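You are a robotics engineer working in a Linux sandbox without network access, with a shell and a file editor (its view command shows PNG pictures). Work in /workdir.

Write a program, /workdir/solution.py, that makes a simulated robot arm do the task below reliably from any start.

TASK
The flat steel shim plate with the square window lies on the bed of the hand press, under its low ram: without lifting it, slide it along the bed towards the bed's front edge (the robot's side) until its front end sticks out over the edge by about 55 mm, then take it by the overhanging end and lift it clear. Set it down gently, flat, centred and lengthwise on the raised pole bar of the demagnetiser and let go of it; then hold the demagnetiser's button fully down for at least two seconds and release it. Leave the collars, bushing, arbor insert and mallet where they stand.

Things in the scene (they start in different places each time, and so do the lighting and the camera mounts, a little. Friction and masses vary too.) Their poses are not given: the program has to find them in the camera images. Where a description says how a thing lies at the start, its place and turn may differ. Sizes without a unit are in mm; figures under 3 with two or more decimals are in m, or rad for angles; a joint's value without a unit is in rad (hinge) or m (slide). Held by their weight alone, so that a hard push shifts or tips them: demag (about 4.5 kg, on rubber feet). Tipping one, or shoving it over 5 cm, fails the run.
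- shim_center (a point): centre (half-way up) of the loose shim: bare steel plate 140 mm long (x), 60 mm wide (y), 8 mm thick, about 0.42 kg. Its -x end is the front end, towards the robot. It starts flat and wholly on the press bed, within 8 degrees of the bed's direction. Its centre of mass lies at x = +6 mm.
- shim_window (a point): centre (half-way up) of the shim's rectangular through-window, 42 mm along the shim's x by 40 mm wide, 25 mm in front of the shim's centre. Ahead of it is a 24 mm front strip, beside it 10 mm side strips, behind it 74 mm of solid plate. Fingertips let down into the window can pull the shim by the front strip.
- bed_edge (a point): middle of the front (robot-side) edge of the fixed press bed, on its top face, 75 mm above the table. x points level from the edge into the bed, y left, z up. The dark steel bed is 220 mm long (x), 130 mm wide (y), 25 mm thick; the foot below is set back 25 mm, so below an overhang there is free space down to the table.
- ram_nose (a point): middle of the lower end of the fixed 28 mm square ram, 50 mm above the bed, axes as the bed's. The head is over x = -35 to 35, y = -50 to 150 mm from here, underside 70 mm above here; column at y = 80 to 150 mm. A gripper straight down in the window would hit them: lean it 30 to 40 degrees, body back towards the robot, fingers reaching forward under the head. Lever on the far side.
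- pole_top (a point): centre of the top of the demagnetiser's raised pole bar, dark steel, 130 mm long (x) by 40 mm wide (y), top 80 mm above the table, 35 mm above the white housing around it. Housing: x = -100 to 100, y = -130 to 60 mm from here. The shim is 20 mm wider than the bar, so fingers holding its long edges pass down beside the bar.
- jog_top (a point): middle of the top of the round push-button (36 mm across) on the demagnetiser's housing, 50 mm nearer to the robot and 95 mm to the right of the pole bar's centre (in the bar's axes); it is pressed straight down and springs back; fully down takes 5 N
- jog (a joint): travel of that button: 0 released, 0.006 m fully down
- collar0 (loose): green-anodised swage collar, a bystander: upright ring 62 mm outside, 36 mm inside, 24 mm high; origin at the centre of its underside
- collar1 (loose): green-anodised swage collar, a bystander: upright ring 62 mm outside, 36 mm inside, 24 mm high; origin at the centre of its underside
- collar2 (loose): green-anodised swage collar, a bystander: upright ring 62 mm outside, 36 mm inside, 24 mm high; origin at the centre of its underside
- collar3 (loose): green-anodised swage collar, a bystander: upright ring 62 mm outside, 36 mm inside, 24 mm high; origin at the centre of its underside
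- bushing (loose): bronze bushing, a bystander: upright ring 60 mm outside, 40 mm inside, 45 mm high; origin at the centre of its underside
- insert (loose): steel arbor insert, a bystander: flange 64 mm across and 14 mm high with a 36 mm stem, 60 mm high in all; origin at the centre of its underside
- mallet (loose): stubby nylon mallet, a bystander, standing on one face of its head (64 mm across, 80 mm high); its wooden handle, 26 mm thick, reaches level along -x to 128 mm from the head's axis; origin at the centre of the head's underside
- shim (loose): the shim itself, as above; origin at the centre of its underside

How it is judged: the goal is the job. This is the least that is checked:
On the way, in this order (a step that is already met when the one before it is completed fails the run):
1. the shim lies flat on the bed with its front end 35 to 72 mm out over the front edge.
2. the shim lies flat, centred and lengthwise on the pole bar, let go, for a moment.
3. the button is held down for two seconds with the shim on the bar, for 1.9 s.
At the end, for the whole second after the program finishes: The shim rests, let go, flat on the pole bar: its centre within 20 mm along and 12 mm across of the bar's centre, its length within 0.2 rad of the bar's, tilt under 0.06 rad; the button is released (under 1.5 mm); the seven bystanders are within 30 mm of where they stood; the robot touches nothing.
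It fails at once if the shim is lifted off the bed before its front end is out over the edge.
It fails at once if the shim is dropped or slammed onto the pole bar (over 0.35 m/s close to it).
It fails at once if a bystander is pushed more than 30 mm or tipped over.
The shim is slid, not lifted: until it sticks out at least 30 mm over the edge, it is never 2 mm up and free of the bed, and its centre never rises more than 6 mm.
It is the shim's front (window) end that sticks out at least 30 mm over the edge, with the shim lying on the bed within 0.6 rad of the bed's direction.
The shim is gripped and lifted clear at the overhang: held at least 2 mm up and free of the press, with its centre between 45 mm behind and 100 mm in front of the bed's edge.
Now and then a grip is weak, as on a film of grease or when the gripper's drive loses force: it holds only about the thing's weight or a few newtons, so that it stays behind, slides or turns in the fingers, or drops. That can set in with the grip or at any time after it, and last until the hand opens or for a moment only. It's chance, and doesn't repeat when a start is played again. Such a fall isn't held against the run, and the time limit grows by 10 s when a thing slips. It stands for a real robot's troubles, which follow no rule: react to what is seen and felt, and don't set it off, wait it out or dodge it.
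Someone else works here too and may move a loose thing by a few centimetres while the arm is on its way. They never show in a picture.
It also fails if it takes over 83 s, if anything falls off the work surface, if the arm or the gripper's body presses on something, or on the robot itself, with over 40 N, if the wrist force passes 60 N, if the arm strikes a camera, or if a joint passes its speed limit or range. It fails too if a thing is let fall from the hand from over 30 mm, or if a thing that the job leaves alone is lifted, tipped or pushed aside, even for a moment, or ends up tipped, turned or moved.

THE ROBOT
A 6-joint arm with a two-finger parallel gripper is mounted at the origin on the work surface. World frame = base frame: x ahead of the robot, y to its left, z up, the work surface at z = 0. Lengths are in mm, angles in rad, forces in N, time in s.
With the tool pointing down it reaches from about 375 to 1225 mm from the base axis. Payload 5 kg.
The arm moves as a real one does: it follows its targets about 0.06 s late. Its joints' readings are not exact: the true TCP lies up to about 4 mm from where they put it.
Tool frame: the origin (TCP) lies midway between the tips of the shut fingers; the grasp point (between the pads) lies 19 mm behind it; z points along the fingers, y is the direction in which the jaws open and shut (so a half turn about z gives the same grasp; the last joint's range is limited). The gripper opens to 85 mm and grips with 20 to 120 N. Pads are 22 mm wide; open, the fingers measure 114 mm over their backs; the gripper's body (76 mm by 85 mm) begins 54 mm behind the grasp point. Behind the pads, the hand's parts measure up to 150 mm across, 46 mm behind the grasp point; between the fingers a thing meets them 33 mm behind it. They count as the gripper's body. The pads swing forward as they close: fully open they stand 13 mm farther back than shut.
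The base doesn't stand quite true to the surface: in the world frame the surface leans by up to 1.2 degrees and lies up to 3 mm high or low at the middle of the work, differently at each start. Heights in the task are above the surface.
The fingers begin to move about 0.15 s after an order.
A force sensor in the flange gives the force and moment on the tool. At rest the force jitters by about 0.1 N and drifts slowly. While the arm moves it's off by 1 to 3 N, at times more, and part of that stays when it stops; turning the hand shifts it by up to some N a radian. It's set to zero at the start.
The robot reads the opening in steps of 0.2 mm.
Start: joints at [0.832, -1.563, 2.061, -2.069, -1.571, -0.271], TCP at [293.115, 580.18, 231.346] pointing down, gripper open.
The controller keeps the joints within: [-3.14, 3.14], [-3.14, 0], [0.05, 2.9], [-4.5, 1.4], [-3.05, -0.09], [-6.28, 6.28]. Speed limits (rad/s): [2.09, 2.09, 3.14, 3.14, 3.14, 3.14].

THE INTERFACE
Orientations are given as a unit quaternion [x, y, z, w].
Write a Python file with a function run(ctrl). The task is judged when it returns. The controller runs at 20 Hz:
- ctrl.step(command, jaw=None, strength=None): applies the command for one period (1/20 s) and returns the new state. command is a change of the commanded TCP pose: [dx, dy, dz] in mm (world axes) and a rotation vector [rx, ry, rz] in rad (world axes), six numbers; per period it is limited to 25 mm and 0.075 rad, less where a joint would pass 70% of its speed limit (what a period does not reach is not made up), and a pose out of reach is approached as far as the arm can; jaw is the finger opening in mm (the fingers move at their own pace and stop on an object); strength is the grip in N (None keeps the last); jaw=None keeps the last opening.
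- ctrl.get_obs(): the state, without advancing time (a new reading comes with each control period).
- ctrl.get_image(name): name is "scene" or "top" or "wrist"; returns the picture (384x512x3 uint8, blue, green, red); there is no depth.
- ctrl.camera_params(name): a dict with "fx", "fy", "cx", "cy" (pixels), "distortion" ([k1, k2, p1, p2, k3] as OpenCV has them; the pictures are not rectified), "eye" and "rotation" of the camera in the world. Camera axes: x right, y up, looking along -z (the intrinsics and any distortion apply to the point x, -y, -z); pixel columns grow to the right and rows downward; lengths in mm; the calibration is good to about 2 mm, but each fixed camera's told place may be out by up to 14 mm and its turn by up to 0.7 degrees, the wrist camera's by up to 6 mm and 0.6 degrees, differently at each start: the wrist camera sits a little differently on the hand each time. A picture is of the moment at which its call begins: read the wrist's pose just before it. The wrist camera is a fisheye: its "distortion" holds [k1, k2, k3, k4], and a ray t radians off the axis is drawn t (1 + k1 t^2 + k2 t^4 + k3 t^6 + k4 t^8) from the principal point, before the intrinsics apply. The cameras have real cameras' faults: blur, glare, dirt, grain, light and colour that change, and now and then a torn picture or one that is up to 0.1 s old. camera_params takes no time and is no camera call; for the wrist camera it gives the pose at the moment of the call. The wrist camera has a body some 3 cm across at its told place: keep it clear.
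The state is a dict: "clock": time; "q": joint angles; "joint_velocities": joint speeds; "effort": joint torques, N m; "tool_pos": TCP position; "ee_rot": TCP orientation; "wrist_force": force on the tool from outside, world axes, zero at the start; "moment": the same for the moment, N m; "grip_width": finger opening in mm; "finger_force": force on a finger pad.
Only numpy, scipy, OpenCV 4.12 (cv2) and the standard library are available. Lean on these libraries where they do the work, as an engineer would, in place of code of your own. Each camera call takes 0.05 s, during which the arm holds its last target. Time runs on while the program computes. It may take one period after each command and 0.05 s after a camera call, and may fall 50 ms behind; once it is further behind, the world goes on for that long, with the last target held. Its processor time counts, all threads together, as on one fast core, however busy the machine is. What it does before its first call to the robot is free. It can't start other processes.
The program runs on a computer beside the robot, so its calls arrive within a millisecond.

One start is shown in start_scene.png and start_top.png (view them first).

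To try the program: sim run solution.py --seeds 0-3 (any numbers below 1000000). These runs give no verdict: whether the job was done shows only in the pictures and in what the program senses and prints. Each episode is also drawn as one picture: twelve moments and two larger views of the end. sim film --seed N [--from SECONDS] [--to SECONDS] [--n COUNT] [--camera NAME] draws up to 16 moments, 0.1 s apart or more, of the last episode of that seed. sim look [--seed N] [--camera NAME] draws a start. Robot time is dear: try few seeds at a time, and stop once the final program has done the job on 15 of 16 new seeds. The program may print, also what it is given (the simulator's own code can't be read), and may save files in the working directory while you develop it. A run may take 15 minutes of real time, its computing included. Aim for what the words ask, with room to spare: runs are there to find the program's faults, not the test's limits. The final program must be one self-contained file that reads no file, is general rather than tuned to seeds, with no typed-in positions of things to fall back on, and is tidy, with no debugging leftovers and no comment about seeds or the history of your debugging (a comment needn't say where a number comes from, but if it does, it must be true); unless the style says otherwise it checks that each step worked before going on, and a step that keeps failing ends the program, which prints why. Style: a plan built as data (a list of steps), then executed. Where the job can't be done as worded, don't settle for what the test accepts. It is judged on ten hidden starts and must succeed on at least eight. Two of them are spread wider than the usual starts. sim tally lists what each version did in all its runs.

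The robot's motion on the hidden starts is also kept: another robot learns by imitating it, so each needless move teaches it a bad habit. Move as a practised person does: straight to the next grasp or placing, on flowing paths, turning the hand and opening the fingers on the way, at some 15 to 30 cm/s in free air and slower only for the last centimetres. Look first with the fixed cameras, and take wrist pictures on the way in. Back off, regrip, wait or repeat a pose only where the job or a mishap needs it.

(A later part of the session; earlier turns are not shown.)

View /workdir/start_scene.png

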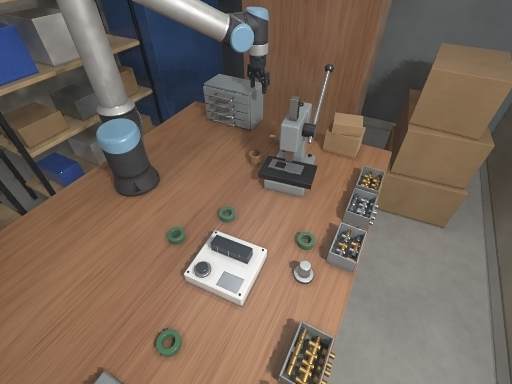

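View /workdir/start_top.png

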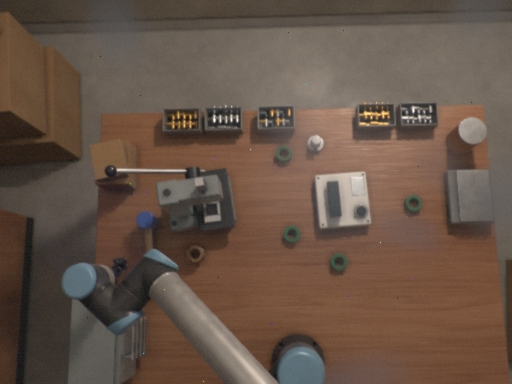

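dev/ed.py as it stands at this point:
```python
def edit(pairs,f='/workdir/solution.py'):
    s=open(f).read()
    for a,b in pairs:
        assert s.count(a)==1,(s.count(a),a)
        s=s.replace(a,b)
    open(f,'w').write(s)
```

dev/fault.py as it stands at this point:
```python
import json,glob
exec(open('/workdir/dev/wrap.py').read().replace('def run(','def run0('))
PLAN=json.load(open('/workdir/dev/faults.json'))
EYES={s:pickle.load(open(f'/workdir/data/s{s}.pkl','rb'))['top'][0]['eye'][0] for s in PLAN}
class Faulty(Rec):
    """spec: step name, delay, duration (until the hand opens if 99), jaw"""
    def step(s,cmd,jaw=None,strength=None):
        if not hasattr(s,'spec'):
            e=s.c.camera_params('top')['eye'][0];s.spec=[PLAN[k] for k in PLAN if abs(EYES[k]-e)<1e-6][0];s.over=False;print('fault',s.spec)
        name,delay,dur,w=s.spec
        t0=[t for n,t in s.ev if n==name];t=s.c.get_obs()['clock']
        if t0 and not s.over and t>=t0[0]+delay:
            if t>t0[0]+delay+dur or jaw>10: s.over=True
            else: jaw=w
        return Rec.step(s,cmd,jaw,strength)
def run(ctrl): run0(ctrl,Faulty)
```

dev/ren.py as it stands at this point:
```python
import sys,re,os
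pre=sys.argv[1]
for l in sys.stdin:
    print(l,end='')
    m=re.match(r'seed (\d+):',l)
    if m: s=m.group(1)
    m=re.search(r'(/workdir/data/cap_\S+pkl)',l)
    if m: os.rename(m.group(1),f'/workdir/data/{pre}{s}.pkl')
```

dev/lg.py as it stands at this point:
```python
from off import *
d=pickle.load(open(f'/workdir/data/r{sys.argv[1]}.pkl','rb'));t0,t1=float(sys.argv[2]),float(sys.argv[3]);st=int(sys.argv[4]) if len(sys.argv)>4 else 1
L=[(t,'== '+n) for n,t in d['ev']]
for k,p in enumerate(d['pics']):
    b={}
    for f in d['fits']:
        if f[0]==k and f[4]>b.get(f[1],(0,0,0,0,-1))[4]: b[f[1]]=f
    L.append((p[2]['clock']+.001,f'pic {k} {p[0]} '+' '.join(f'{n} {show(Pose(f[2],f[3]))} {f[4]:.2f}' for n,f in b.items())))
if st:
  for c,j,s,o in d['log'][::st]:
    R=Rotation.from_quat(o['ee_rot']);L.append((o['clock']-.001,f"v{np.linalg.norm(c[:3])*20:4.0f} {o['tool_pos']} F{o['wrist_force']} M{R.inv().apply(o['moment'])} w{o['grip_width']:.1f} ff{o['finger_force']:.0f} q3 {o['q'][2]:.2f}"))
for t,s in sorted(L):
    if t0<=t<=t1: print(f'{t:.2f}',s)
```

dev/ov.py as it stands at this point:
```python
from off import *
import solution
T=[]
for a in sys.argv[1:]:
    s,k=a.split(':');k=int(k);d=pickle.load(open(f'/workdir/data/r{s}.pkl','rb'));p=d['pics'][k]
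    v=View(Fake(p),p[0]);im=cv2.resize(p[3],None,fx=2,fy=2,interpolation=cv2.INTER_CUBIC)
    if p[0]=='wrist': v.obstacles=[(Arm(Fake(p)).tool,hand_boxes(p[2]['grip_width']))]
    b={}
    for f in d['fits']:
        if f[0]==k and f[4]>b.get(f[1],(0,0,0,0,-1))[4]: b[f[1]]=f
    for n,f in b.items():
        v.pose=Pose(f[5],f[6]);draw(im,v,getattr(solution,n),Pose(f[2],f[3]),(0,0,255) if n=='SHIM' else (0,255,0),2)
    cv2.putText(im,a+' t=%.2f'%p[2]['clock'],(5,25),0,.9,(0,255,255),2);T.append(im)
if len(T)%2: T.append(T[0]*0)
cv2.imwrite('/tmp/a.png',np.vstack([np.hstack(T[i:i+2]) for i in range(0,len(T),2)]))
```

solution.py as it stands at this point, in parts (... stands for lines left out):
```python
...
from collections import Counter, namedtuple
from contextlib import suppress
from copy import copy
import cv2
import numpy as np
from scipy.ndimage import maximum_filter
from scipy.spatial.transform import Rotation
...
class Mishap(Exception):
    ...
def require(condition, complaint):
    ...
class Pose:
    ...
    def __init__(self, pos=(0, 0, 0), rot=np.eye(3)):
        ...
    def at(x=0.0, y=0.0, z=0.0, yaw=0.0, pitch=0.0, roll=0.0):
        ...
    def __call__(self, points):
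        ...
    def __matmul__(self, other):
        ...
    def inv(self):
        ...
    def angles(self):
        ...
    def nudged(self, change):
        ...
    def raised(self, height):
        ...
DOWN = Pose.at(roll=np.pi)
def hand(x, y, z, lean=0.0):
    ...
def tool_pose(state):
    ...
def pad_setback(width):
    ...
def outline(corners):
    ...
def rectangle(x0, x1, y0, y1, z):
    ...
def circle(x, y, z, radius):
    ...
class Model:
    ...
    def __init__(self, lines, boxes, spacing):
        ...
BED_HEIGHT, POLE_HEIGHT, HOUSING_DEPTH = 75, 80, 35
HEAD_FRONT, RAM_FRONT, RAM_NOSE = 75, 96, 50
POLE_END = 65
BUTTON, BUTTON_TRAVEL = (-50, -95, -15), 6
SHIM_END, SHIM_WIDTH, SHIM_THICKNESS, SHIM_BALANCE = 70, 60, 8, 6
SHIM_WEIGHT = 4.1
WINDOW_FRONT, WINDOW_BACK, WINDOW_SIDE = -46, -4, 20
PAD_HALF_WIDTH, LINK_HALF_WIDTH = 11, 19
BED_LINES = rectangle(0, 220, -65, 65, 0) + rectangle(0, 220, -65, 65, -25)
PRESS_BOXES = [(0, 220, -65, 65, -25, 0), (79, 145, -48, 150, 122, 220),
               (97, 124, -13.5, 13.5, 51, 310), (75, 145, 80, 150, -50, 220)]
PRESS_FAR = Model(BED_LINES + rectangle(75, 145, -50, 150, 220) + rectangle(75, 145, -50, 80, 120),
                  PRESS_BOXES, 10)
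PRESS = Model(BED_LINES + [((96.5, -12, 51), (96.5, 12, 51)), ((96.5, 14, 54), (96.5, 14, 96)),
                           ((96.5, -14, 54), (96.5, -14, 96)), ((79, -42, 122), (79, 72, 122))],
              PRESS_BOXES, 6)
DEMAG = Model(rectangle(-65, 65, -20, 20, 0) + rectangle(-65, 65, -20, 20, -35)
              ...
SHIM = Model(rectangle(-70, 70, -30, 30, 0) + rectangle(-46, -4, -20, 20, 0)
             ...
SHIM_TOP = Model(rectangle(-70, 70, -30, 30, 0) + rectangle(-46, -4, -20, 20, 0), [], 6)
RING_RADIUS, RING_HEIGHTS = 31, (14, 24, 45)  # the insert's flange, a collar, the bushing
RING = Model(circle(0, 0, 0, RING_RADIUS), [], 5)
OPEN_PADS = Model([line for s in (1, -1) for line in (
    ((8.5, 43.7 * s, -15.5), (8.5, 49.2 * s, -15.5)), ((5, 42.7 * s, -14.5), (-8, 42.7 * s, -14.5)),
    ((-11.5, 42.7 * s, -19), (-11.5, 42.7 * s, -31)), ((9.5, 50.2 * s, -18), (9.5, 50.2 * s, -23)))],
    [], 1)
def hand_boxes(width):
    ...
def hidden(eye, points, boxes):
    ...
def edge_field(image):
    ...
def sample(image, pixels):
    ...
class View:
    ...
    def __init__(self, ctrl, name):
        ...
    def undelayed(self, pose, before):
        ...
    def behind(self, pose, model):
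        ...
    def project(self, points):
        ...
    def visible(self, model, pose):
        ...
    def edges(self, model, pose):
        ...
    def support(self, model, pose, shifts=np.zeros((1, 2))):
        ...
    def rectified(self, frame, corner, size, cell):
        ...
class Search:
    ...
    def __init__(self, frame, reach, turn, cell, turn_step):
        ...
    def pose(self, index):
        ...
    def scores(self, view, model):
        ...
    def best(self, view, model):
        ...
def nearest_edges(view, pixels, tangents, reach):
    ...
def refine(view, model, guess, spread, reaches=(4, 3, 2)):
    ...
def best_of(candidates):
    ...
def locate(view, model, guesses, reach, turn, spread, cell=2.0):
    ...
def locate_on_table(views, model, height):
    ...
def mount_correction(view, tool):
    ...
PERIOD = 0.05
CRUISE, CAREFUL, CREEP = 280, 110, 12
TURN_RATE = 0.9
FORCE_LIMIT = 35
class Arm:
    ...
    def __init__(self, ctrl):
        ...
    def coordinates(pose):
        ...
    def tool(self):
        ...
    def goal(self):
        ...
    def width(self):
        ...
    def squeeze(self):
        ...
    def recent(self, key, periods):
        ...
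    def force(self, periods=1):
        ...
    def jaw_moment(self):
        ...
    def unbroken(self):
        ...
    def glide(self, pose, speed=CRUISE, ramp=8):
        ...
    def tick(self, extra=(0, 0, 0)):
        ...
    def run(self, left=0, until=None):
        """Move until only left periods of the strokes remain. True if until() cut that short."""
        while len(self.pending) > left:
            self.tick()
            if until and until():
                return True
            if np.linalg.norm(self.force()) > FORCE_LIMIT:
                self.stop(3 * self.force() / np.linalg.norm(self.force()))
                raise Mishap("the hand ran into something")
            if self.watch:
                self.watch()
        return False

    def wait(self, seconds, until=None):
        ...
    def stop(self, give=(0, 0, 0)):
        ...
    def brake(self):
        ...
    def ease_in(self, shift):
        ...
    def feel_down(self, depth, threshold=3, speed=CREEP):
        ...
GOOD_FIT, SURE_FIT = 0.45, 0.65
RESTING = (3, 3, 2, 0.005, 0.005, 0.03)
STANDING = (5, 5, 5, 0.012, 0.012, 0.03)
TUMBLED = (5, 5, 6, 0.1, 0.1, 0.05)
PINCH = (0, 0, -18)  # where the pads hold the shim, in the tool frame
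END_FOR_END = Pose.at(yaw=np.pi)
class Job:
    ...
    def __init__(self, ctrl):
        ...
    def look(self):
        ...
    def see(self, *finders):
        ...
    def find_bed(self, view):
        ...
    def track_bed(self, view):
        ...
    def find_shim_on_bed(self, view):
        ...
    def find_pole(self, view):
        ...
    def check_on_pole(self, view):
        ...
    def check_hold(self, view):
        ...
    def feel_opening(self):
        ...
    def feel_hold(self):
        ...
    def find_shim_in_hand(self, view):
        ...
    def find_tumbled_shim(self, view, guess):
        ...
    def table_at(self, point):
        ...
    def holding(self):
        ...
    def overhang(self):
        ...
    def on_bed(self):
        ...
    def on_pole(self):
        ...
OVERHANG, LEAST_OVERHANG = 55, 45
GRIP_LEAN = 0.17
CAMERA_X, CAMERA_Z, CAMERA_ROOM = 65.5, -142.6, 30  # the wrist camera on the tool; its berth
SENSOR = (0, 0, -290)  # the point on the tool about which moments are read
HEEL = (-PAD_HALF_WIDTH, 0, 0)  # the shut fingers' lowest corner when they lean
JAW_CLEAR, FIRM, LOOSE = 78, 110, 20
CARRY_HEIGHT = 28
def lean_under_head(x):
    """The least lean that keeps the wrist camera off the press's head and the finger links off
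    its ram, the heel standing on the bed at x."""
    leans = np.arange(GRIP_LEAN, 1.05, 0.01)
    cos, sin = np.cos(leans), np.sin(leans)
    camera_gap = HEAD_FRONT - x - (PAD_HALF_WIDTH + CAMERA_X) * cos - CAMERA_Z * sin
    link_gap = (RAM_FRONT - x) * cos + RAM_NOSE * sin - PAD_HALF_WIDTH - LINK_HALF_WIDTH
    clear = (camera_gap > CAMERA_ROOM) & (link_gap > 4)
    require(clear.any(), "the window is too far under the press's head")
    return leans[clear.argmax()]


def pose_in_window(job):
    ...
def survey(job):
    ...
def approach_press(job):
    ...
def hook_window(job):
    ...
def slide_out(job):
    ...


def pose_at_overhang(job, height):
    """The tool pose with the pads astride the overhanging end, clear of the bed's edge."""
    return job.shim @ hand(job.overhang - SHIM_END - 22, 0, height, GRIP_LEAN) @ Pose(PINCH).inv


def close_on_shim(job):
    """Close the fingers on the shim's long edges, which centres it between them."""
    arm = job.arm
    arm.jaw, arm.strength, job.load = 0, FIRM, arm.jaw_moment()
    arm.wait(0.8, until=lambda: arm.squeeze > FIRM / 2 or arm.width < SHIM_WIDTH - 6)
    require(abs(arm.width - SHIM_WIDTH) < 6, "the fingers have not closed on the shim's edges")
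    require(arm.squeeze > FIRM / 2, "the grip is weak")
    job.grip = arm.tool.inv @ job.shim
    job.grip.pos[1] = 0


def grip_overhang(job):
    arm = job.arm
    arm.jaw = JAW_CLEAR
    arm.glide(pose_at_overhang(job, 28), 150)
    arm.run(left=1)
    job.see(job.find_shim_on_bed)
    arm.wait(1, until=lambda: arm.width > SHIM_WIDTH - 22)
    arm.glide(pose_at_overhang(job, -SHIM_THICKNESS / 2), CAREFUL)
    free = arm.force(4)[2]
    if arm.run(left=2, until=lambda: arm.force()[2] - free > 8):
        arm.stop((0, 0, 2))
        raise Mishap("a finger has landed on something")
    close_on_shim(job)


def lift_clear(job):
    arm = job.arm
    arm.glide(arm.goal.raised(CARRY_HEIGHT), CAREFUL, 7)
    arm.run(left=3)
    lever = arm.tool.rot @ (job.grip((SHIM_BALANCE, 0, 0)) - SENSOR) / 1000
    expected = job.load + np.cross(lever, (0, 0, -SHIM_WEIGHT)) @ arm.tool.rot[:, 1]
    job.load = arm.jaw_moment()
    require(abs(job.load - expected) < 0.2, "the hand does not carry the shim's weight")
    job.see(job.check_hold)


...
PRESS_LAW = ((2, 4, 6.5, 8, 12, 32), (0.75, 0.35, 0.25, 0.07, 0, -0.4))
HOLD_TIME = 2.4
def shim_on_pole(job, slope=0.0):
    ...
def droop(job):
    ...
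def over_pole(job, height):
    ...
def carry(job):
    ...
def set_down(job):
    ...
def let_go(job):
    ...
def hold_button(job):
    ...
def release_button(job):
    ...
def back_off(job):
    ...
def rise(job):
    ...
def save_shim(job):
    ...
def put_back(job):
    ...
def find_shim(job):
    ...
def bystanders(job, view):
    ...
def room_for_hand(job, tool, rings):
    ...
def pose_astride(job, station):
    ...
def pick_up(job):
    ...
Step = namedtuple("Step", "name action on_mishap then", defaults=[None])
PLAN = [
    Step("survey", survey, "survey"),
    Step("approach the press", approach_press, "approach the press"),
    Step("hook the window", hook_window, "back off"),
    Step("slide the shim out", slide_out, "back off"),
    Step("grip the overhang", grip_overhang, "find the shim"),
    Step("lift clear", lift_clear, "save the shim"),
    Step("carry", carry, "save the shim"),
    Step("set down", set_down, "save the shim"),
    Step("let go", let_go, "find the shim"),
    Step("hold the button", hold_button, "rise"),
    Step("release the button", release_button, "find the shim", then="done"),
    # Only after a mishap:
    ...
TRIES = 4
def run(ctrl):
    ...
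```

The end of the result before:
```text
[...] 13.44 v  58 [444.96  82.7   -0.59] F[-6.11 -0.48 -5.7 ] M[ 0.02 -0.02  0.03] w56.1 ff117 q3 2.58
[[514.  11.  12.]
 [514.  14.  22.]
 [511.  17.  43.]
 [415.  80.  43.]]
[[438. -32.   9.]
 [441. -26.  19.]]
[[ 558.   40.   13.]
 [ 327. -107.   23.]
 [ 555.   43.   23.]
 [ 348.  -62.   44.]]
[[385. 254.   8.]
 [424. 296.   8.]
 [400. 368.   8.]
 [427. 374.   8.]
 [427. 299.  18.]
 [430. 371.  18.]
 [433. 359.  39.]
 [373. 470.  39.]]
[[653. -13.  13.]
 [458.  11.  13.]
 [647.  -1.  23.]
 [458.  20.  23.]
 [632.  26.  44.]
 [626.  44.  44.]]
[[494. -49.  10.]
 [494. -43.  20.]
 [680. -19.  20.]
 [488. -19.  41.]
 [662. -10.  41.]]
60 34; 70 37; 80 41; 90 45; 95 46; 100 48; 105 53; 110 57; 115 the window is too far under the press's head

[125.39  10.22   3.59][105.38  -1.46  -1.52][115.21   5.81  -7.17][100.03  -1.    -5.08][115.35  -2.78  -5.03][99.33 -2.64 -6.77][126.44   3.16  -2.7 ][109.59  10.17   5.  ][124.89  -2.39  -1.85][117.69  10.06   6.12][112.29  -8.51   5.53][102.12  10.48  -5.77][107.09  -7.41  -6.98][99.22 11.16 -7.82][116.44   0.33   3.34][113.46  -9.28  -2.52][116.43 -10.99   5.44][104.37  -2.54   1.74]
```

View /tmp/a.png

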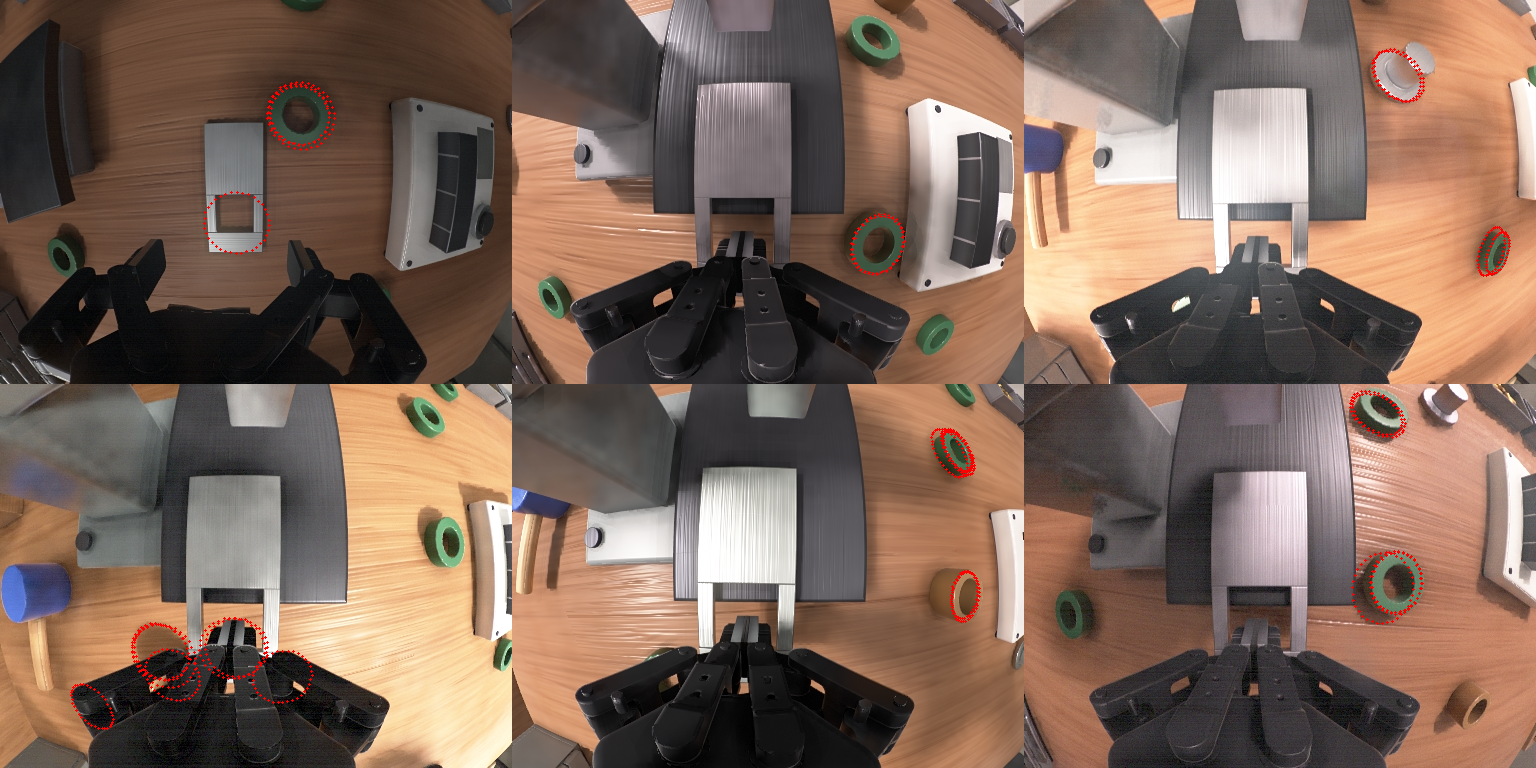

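```bash
cd /workdir/dev; python3 - <<'E'
from ed import edit
edit([
("def close_on_shim(job):","def close_on_shim(job, strength):"),
("job.load = 0, FIRM, arm","job.load = 0, strength, arm"),
("lambda: arm.squeeze > FIRM / 2 or","lambda: arm.squeeze > strength / 2 or"),
("require(arm.squeeze > FIRM / 2,","require(arm.squeeze > strength / 2,"),
('''something")
    close_on_shim(job)''','''something")
    close_on_shim(job, FIRM)'''),
('''    close_on_shim(job)
    lift_clear(job)''','''    close_on_shim(job, LOOSE)  # a firm grip would press the shim into its support
    lift_clear(job)'''),
('''    arm.glide(arm.goal.raised(CARRY_HEIGHT), CAREFUL, 7)
''','''    arm.glide(arm.goal.raised(CARRY_HEIGHT), CAREFUL, 7)
    arm.wait(2 * PERIOD)
    arm.strength = FIRM
'''),
("(link_gap > 4)","(link_gap > 3)"),
])
E
cd ..; echo '{"5":["lift clear",0.05,99,60.0],"6":["carry",0.9,0.4,64],"7":["carry",1.5,0.4,64],"8":["carry",0.35,0.4,64],"9":["lift clear",0.0,0.6,61]}' > dev/faults.json
sim run dev/fault.py --seeds 5-9 | python3 dev/ren.py r | grep -v -e data/cap -e printed:
```

```text
seed 5: ran (22.65 s, 0.4 s of it while the program computed)
  peaks (forces smoothed over 0.04 s; joint_speed as a share of its limit): {'wrist_N': 22.52, 'joint_speed': 0.31}
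    fault ['lift clear', 0.05, 99, 60.0]
    overhang 56.8
    'lift clear' failed because the hand does not carry the shim's weight; going on with 'save the shim'.
    placed [0.5 0.4 8. ] [-0.003 -0.009 -0.004]
    Done: the shim lies on the pole bar and the button has been held and released.
seed 6: ran (30.38 s, 0.78 s of it while the program computed)
  peaks (forces smoothed over 0.04 s; joint_speed as a share of its limit): {'wrist_N': 24.02, 'joint_speed': 0.6}
    fault ['carry', 0.9, 0.4, 64]
    'slide the shim out' failed because the shim sticks out by only -58 mm; going on with 'back off'.
    overhang 56.6
    'carry' failed because the load on the hand has changed; going on with 'save the shim'.
    'save the shim' failed because the shim has dropped out of the fingers; going on with 'save the shim'.
    placed [0.1 0.4 8. ] [-0.007  0.    -0.013]
    Done: the shim lies on the pole bar and the button has been held and released.
seed 7: ran (25.39 s, 0.64 s of it while the program computed)
  peaks (forces smoothed over 0.04 s; joint_speed as a share of its limit): {'wrist_N': 20.15, 'joint_speed': 0.31}
    fault ['carry', 1.5, 0.4, 64]
    overhang 55.7
    'carry' failed because the load on the hand has changed; going on with 'save the shim'.
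    'carry' failed because the shim has dropped out of the fingers; going on with 'save the shim'.
    placed [0.5 0.8 7.9] [ 0.001  0.008 -0.016]
    Done: the shim lies on the pole bar and the button has been held and released.
seed 8: ran (25.82 s, 0.62 s of it while the program computed)
  peaks (forces smoothed over 0.04 s; joint_speed as a share of its limit): {'wrist_N': 20.06, 'joint_speed': 0.45}; upsets: ['demag was moved 16 mm at 17.1 s']
    fault ['carry', 0.35, 0.4, 64]
    overhang 56.9
    'carry' failed because the load on the hand has changed; going on with 'save the shim'.
    'save the shim' failed because the shim has dropped out of the fingers; going on with 'save the shim'.
    placed [1.1 0.  8. ] [ 0.013  0.    -0.011]
    Done: the shim lies on the pole bar and the button has been held and released.
seed 9: ran (21.99 s, 0.34 s of it while the program computed)
  peaks (forces smoothed over 0.04 s; joint_speed as a share of its limit): {'wrist_N': 19.69, 'joint_speed': 0.43}; upsets: ['demag was moved 22 mm at 12.8 s']
    fault ['lift clear', 0.0, 0.6, 61]
    overhang 53.4
    'lift clear' failed because the hand does not carry the shim's weight; going on with 'save the shim'.
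    'put it back' failed because the shim has dropped out of the fingers; going on with 'find the shim'.
    placed [ 0.9 -0.3  7.8] [-0.001 -0.001 -0.003]
    Done: the shim lies on the pole bar and the button has been held and released.
seed 5 drawn, picture: /workdir/pics/film_59_5.png
seed 6 drawn, picture: /workdir/pics/film_59_6.png
seed 7 drawn, picture: /workdir/pics/film_59_7.png
seed 8 drawn, picture: /workdir/pics/film_59_8.png
seed 9 drawn, picture: /workdir/pics/film_59_9.png
5 run
```

```bash
cd /workdir; python3 dev/lg.py 6 2 11 0; python3 dev/lg.py 6 3.3 5.4 | cut -c1-110; python3 dev/lg.py 7 8.5 14 0; python3 dev/lg.py 9 6.9 10 | cut -c1-110 | awk 'NR%2==0 || /==|pic/'; python3 dev/ov.py 6:4 6:5
```

View /tmp/a.png

```text
2.39 pic 3 wrist PRESS [434.72 129.82  75.21  -4.13   0.79   0.29] 0.54 SHIM [562.14 121.22  82.33  -7.63   0.81   0.24] 0.63
2.44 == hook the window
3.49 pic 4 wrist SHIM [511.71 142.58  83.44  -2.89   0.77   0.31] 0.69 PRESS [432.76 140.9   76.87  -1.93   0.66   0.81] 0.69
4.39 pic 5 wrist SHIM [518.19 142.64  84.84  -4.78   0.72   0.78] 0.54
4.44 == slide the shim out
5.49 pic 6 wrist SHIM [558.38 138.64  83.38  -4.95   0.77   0.76] 0.81 PRESS [430.48 140.99  78.34  -2.4    1.28   0.65] 0.68
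5.74 == back off
6.19 == approach the press
6.79 pic 7 wrist PRESS [434.27 141.69  76.06  -2.32   0.15   0.86] 0.69 SHIM [559.83 139.58  84.17  -4.89   0.19   0.87] 0.76
6.84 == hook the window
7.89 pic 8 wrist SHIM [558.94 139.75  83.64  -4.62   0.21   0.85] 0.83 PRESS [432.61 141.23  76.91  -2.06   0.51   0.71] 0.74
8.99 pic 9 wrist SHIM [559.91 139.4   84.99  -4.55   0.55   0.68] 0.87
9.04 == slide the shim out
10.54 pic 10 wrist SHIM [445.72 145.27  86.33  -2.24   0.52   0.7 ] 0.83 PRESS [432.04 140.84  78.8   -2.35   1.04   0.56] 0.73
10.59 == grip the overhang
3.34 v  55 [508.03 127.11 109.  ] F[ 3.   -2.66  3.31] M[-0.16 -1.34 -0.2 ] w0.0 ff0 q3 2.80
3.39 v  28 [510.58 126.74 107.64] F[ 3.12 -3.98  3.16] M[-0.15 -1.35 -0.2 ] w0.0 ff0 q3 2.80
3.44 v  22 [511.93 126.6  106.88] F[ 2.42 -3.51  3.8 ] M[-0.14 -1.36 -0.19] w0.0 ff0 q3 2.80
3.49 v  23 [512.82 126.56 106.31] F[ 2.25 -3.92  3.68] M[-0.14 -1.36 -0.2 ] w0.0 ff0 q3 2.80
3.49 pic 4 wrist SHIM [511.71 142.58  83.44  -2.89   0.77   0.31] 0.69 PRESS [432.76 140.9   76.87  -1.93   0.
3.59 v  23 [513.79 126.55 105.64] F[ 1.97 -4.17  4.04] M[-0.15 -1.37 -0.21] w0.0 ff0 q3 2.80
3.64 v  30 [514.11 126.71 104.77] F[ 1.69 -4.25  3.72] M[-0.15 -1.36 -0.2 ] w0.0 ff0 q3 2.79
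3.69 v  54 [513.95 127.23 103.19] F[ 1.73 -4.33  3.76] M[-0.18 -1.34 -0.21] w0.0 ff0 q3 2.79
3.74 v  81 [512.77 128.37 100.84] F[ 2.64 -4.68  2.81] M[-0.2  -1.34 -0.2 ] w0.0 ff0 q3 2.79
3.79 v 101 [510.4  130.2   98.08] F[ 2.67 -4.04  3.51] M[-0.19 -1.29 -0.22] w0.0 ff0 q3 2.78
3.84 v 108 [507.03 132.52  95.4 ] F[ 2.64 -4.91  2.53] M[-0.16 -1.22 -0.21] w0.0 ff0 q3 2.77
3.89 v 108 [503.18 135.04  92.92] F[ 3.16 -3.49  3.  ] M[-0.14 -1.14 -0.2 ] w0.0 ff0 q3 2.76
3.94 v 102 [499.29 137.56  90.55] F[ 3.33 -3.25  1.87] M[-0.13 -1.08 -0.2 ] w0.0 ff0 q3 2.75
3.99 v  83 [495.69 139.9   88.36] F[ 2.57 -3.69  3.13] M[-0.14 -1.02 -0.19] w0.0 ff0 q3 2.74
4.04 v  54 [492.8  141.8   86.64] F[ 3.46 -3.99  2.41] M[-0.13 -0.92 -0.21] w0.0 ff0 q3 2.73
4.09 v  26 [490.93 143.06  85.52] F[ 3.41 -4.32  2.33] M[-0.12 -0.86 -0.2 ] w0.0 ff0 q3 2.72
4.14 v  13 [490.01 143.68  84.78] F[ 3.48 -3.74  2.72] M[-0.13 -0.84 -0.2 ] w0.0 ff0 q3 2.72
4.19 v  12 [489.66 143.87  84.1 ] F[ 3.62 -3.8   2.71] M[-0.14 -0.84 -0.19] w0.0 ff0 q3 2.72
4.24 v  12 [489.69 143.87  83.53] F[ 3.16 -3.96 10.  ] M[-0.16  0.14 -0.21] w-0.0 ff3 q3 2.72
4.29 v  25 [489.92 143.84  83.36] F[-0.48 -3.84 13.86] M[-0.1  -0.12 -0.2 ] w-0.0 ff6 q3 2.72
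4.34 v  30 [489.96 143.84  83.95] F[ 2.52 -3.74  3.37] M[-0.15 -0.89 -0.19] w-0.0 ff1 q3 2.72
4.39 v  30 [489.75 143.86  85.03] F[ 2.4  -3.47  1.87] M[-0.16 -0.9  -0.19] w0.0 ff0 q3 2.72
4.39 pic 5 wrist SHIM [518.19 142.64  84.84  -4.78   0.72   0.78] 0.54
4.44 == slide the shim out
4.49 v   3 [489.74 143.88  86.63] F[ 3.09 -4.28  1.76] M[-0.14 -0.86 -0.18] w0.0 ff0 q3 2.72
4.54 v  13 [489.49 143.87  86.61] F[ 2.79 -4.24  2.3 ] M[-0.15 -0.86 -0.19] w0.0 ff0 q3 2.71
4.59 v  31 [488.73 143.88  86.48] F[ 2.91 -4.59  2.22] M[-0.17 -0.86 -0.2 ] w0.0 ff0 q3 2.71
4.64 v  55 [487.09 143.92  86.32] F[ 3.65 -3.77  1.95] M[-0.15 -0.84 -0.18] w0.0 ff0 q3 2.71
4.69 v  79 [484.33 144.01  86.13] F[ 3.06 -4.01  2.44] M[-0.16 -0.81 -0.19] w0.0 ff0 q3 2.71
4.74 v  97 [480.46 144.14  85.95] F[ 3.23 -3.73  2.47] M[-0.15 -0.78 -0.18] w0.0 ff0 q3 2.71
4.79 v 107 [475.7  144.31  85.79] F[ 3.85 -4.18  2.43] M[-0.16 -0.77 -0.17] w0.0 ff0 q3 2.71
4.84 v 110 [470.45 144.51  85.67] F[ 3.83 -3.81  1.74] M[-0.13 -0.72 -0.18] w0.0 ff0 q3 2.70
4.89 v 110 [465.01 144.72  85.56] F[ 3.87 -3.65  1.47] M[-0.15 -0.69 -0.17] w0.0 ff0 q3 2.70
4.94 v 110 [459.53 144.93  85.43] F[ 3.3  -3.72  1.96] M[-0.15 -0.65 -0.19] w0.0 ff0 q3 2.69
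4.99 v 110 [454.05 145.13  85.29] F[ 3.38 -4.12  1.25] M[-0.15 -0.62 -0.18] w0.0 ff0 q3 2.69
5.04 v 110 [448.57 145.31  85.12] F[ 3.39 -3.44  1.19] M[-0.14 -0.54 -0.19] w0.0 ff0 q3 2.68
5.09 v 110 [443.09 145.49  84.94] F[ 3.13 -4.28  1.18] M[-0.14 -0.5  -0.17] w0.0 ff0 q3 2.68
5.14 v 110 [437.6  145.67  84.76] F[ 3.06 -4.08  0.51] M[-0.15 -0.46 -0.17] w0.0 ff0 q3 2.67
5.19 v 107 [432.14 145.86  84.58] F[ 2.86 -3.86  0.89] M[-0.15 -0.41 -0.18] w0.0 ff0 q3 2.67
5.24 v  97 [426.87 146.04  84.41] F[ 2.58 -4.56  0.73] M[-0.15 -0.37 -0.19] w0.0 ff0 q3 2.66
5.29 v  79 [422.12 146.21  84.28] F[ 2.95 -3.49  1.09] M[-0.16 -0.35 -0.18] w0.0 ff0 q3 2.66
5.34 v  55 [418.27 146.34  84.2 ] F[ 3.04 -3.52 -0.12] M[-0.13 -0.32 -0.16] w0.0 ff0 q3 2.66
5.39 v  31 [415.53 146.43  84.13] F[ 2.82 -3.86  0.67] M[-0.14 -0.31 -0.16] w0.0 ff0 q3 2.65
9.32 == save the shim
9.52 pic 9 wrist SHIM [ 498.61 -114.77  116.64   -4.15  -14.82    0.2 ] 0.32
9.67 == carry
9.92 == save the shim
10.12 == find the shim
10.67 pic 10 wrist SHIM [ 527.21 -128.28    4.33   -5.29    0.76    0.04] 0.93
11.04 == pick it up
11.59 pic 11 wrist SHIM [ 527.17 -128.41    4.58   -5.2     0.94   -0.04] 0.93
6.99 v   0 [440.28 248.59  59.24] F[-2.6  -2.66  0.19] M[ 0.05 -0.31 -0.06] w78.0 ff0 q3 2.55
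7.09 v   0 [440.36 248.62  59.34] F[-2.53 -2.28  0.32] M[ 0.04 -0.3  -0.06] w65.4 ff0 q3 2.55
7.14 == lift clear
7.24 v  15 [440.82 248.72  60.05] F[-1.02 -1.52  3.48] M[ 0.24  0.26 -0.05] w57.3 ff116 q3 2.55
7.34 v  58 [440.12 248.56  62.01] F[-2.22 -2.74 -0.7 ] M[ 0.04 -0.34 -0.05] w60.7 ff0 q3 2.55
7.44 v  90 [440.21 248.57  68.73] F[-2.77 -2.27 -0.98] M[ 0.02 -0.31 -0.05] w61.1 ff0 q3 2.55
7.54 v  78 [440.36 248.62  77.67] F[-2.53 -2.48 -0.4 ] M[ 0.03 -0.28 -0.06] w61.1 ff0 q3 2.54
7.64 v  18 [440.56 248.68  84.53] F[-2.38 -2.23  0.54] M[ 0.04 -0.26 -0.07] w61.1 ff0 q3 2.53
7.74 v   0 [440.56 248.68  85.97] F[-2.13 -2.37 -0.52] M[ 0.03 -0.3  -0.05] w61.1 ff0 q3 2.53
7.79 == save the shim
7.89 v   0 [440.4  248.63  85.74] F[-1.99 -2.   -0.54] M[ 0.03 -0.3  -0.05] w61.1 ff0 q3 2.53
7.99 v   0 [440.39 248.62  85.71] F[-2.22 -2.3  -0.89] M[ 0.03 -0.3  -0.05] w55.2 ff0 q3 2.53
7.99 pic 8 wrist SHIM [476.12 252.66  89.43   5.32   8.21  -0.36] 0.62
8.14 == put it back
8.24 v   3 [440.36 248.63  85.63] F[-1.83 -1.63 -0.5 ] M[ 0.03 -0.29 -0.05] w17.6 ff0 q3 2.53
8.34 v   0 [440.25 248.63  85.4 ] F[-2.07 -2.28 -0.31] M[ 0.03 -0.31 -0.06] w2.8 ff0 q3 2.53
8.39 == find the shim
8.49 v  16 [440.18 248.61  85.61] F[-2.58 -2.56 -0.94] M[ 0.03 -0.31 -0.07] w0.0 ff0 q3 2.53
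8.59 v  68 [440.03 248.52  88.36] F[-3.26 -1.69 -1.05] M[ 0.03 -0.33 -0.05] w5.9 ff0 q3 2.53
8.69 v 117 [439.75 248.39  96.41] F[-2.35 -1.63 -1.33] M[ 0.03 -0.34 -0.06] w20.8 ff0 q3 2.53
8.79 v  98 [439.61 248.27 107.93] F[-2.78 -1.91  0.52] M[ 0.01 -0.31 -0.06] w35.8 ff0 q3 2.52
8.89 v  39 [439.58 248.19 116.49] F[-1.23 -1.87  0.59] M[ 0.02 -0.3  -0.05] w50.7 ff0 q3 2.51
8.99 v   4 [439.5  248.14 119.46] F[-1.79 -2.37 -0.31] M[ 0.02 -0.3  -0.06] w65.2 ff0 q3 2.51
8.99 pic 9 wrist SHIM [475.32 252.36  81.31   5.33   1.06  -0.63] 0.91
9.14 == grip the overhang
9.24 v  16 [439.35 248.12 119.21] F[-2.13 -2.17 -0.17] M[ 0.02 -0.32 -0.06] w78.0 ff0 q3 2.51
9.34 v  68 [439.61 248.27 116.43] F[-2.55 -1.85  0.52] M[ 0.02 -0.3  -0.06] w78.0 ff0 q3 2.51
9.44 v 104 [440.08 248.61 108.63] F[-2.91 -3.14 -0.19] M[ 0.03 -0.31 -0.06] w78.0 ff0 q3 2.52
9.54 v  68 [440.42 248.96  98.82] F[-2.35 -2.45 -0.93] M[ 0.05 -0.31 -0.07] w78.0 ff0 q3 2.52
9.64 v  16 [440.56 249.16  93.17] F[-2.81 -2.07 -0.48] M[ 0.06 -0.31 -0.06] w78.0 ff0 q3 2.52
9.64 pic 10 wrist SHIM [475.06 252.16  81.27   5.43   0.68  -0.3 ] 0.90
9.74 v   6 [440.68 249.23  92.14] F[-1.97 -2.    0.52] M[ 0.06 -0.29 -0.06] w78.0 ff0 q3 2.52
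9.84 v  31 [440.85 249.25  91.31] F[-2.57 -2.56  0.95] M[ 0.06 -0.27 -0.06] w78.0 ff0 q3 2.52
9.94 v  77 [440.92 249.22  87.22] F[-2.33 -2.26  0.73] M[ 0.05 -0.27 -0.06] w78.0 ff0 q3 2.53
```

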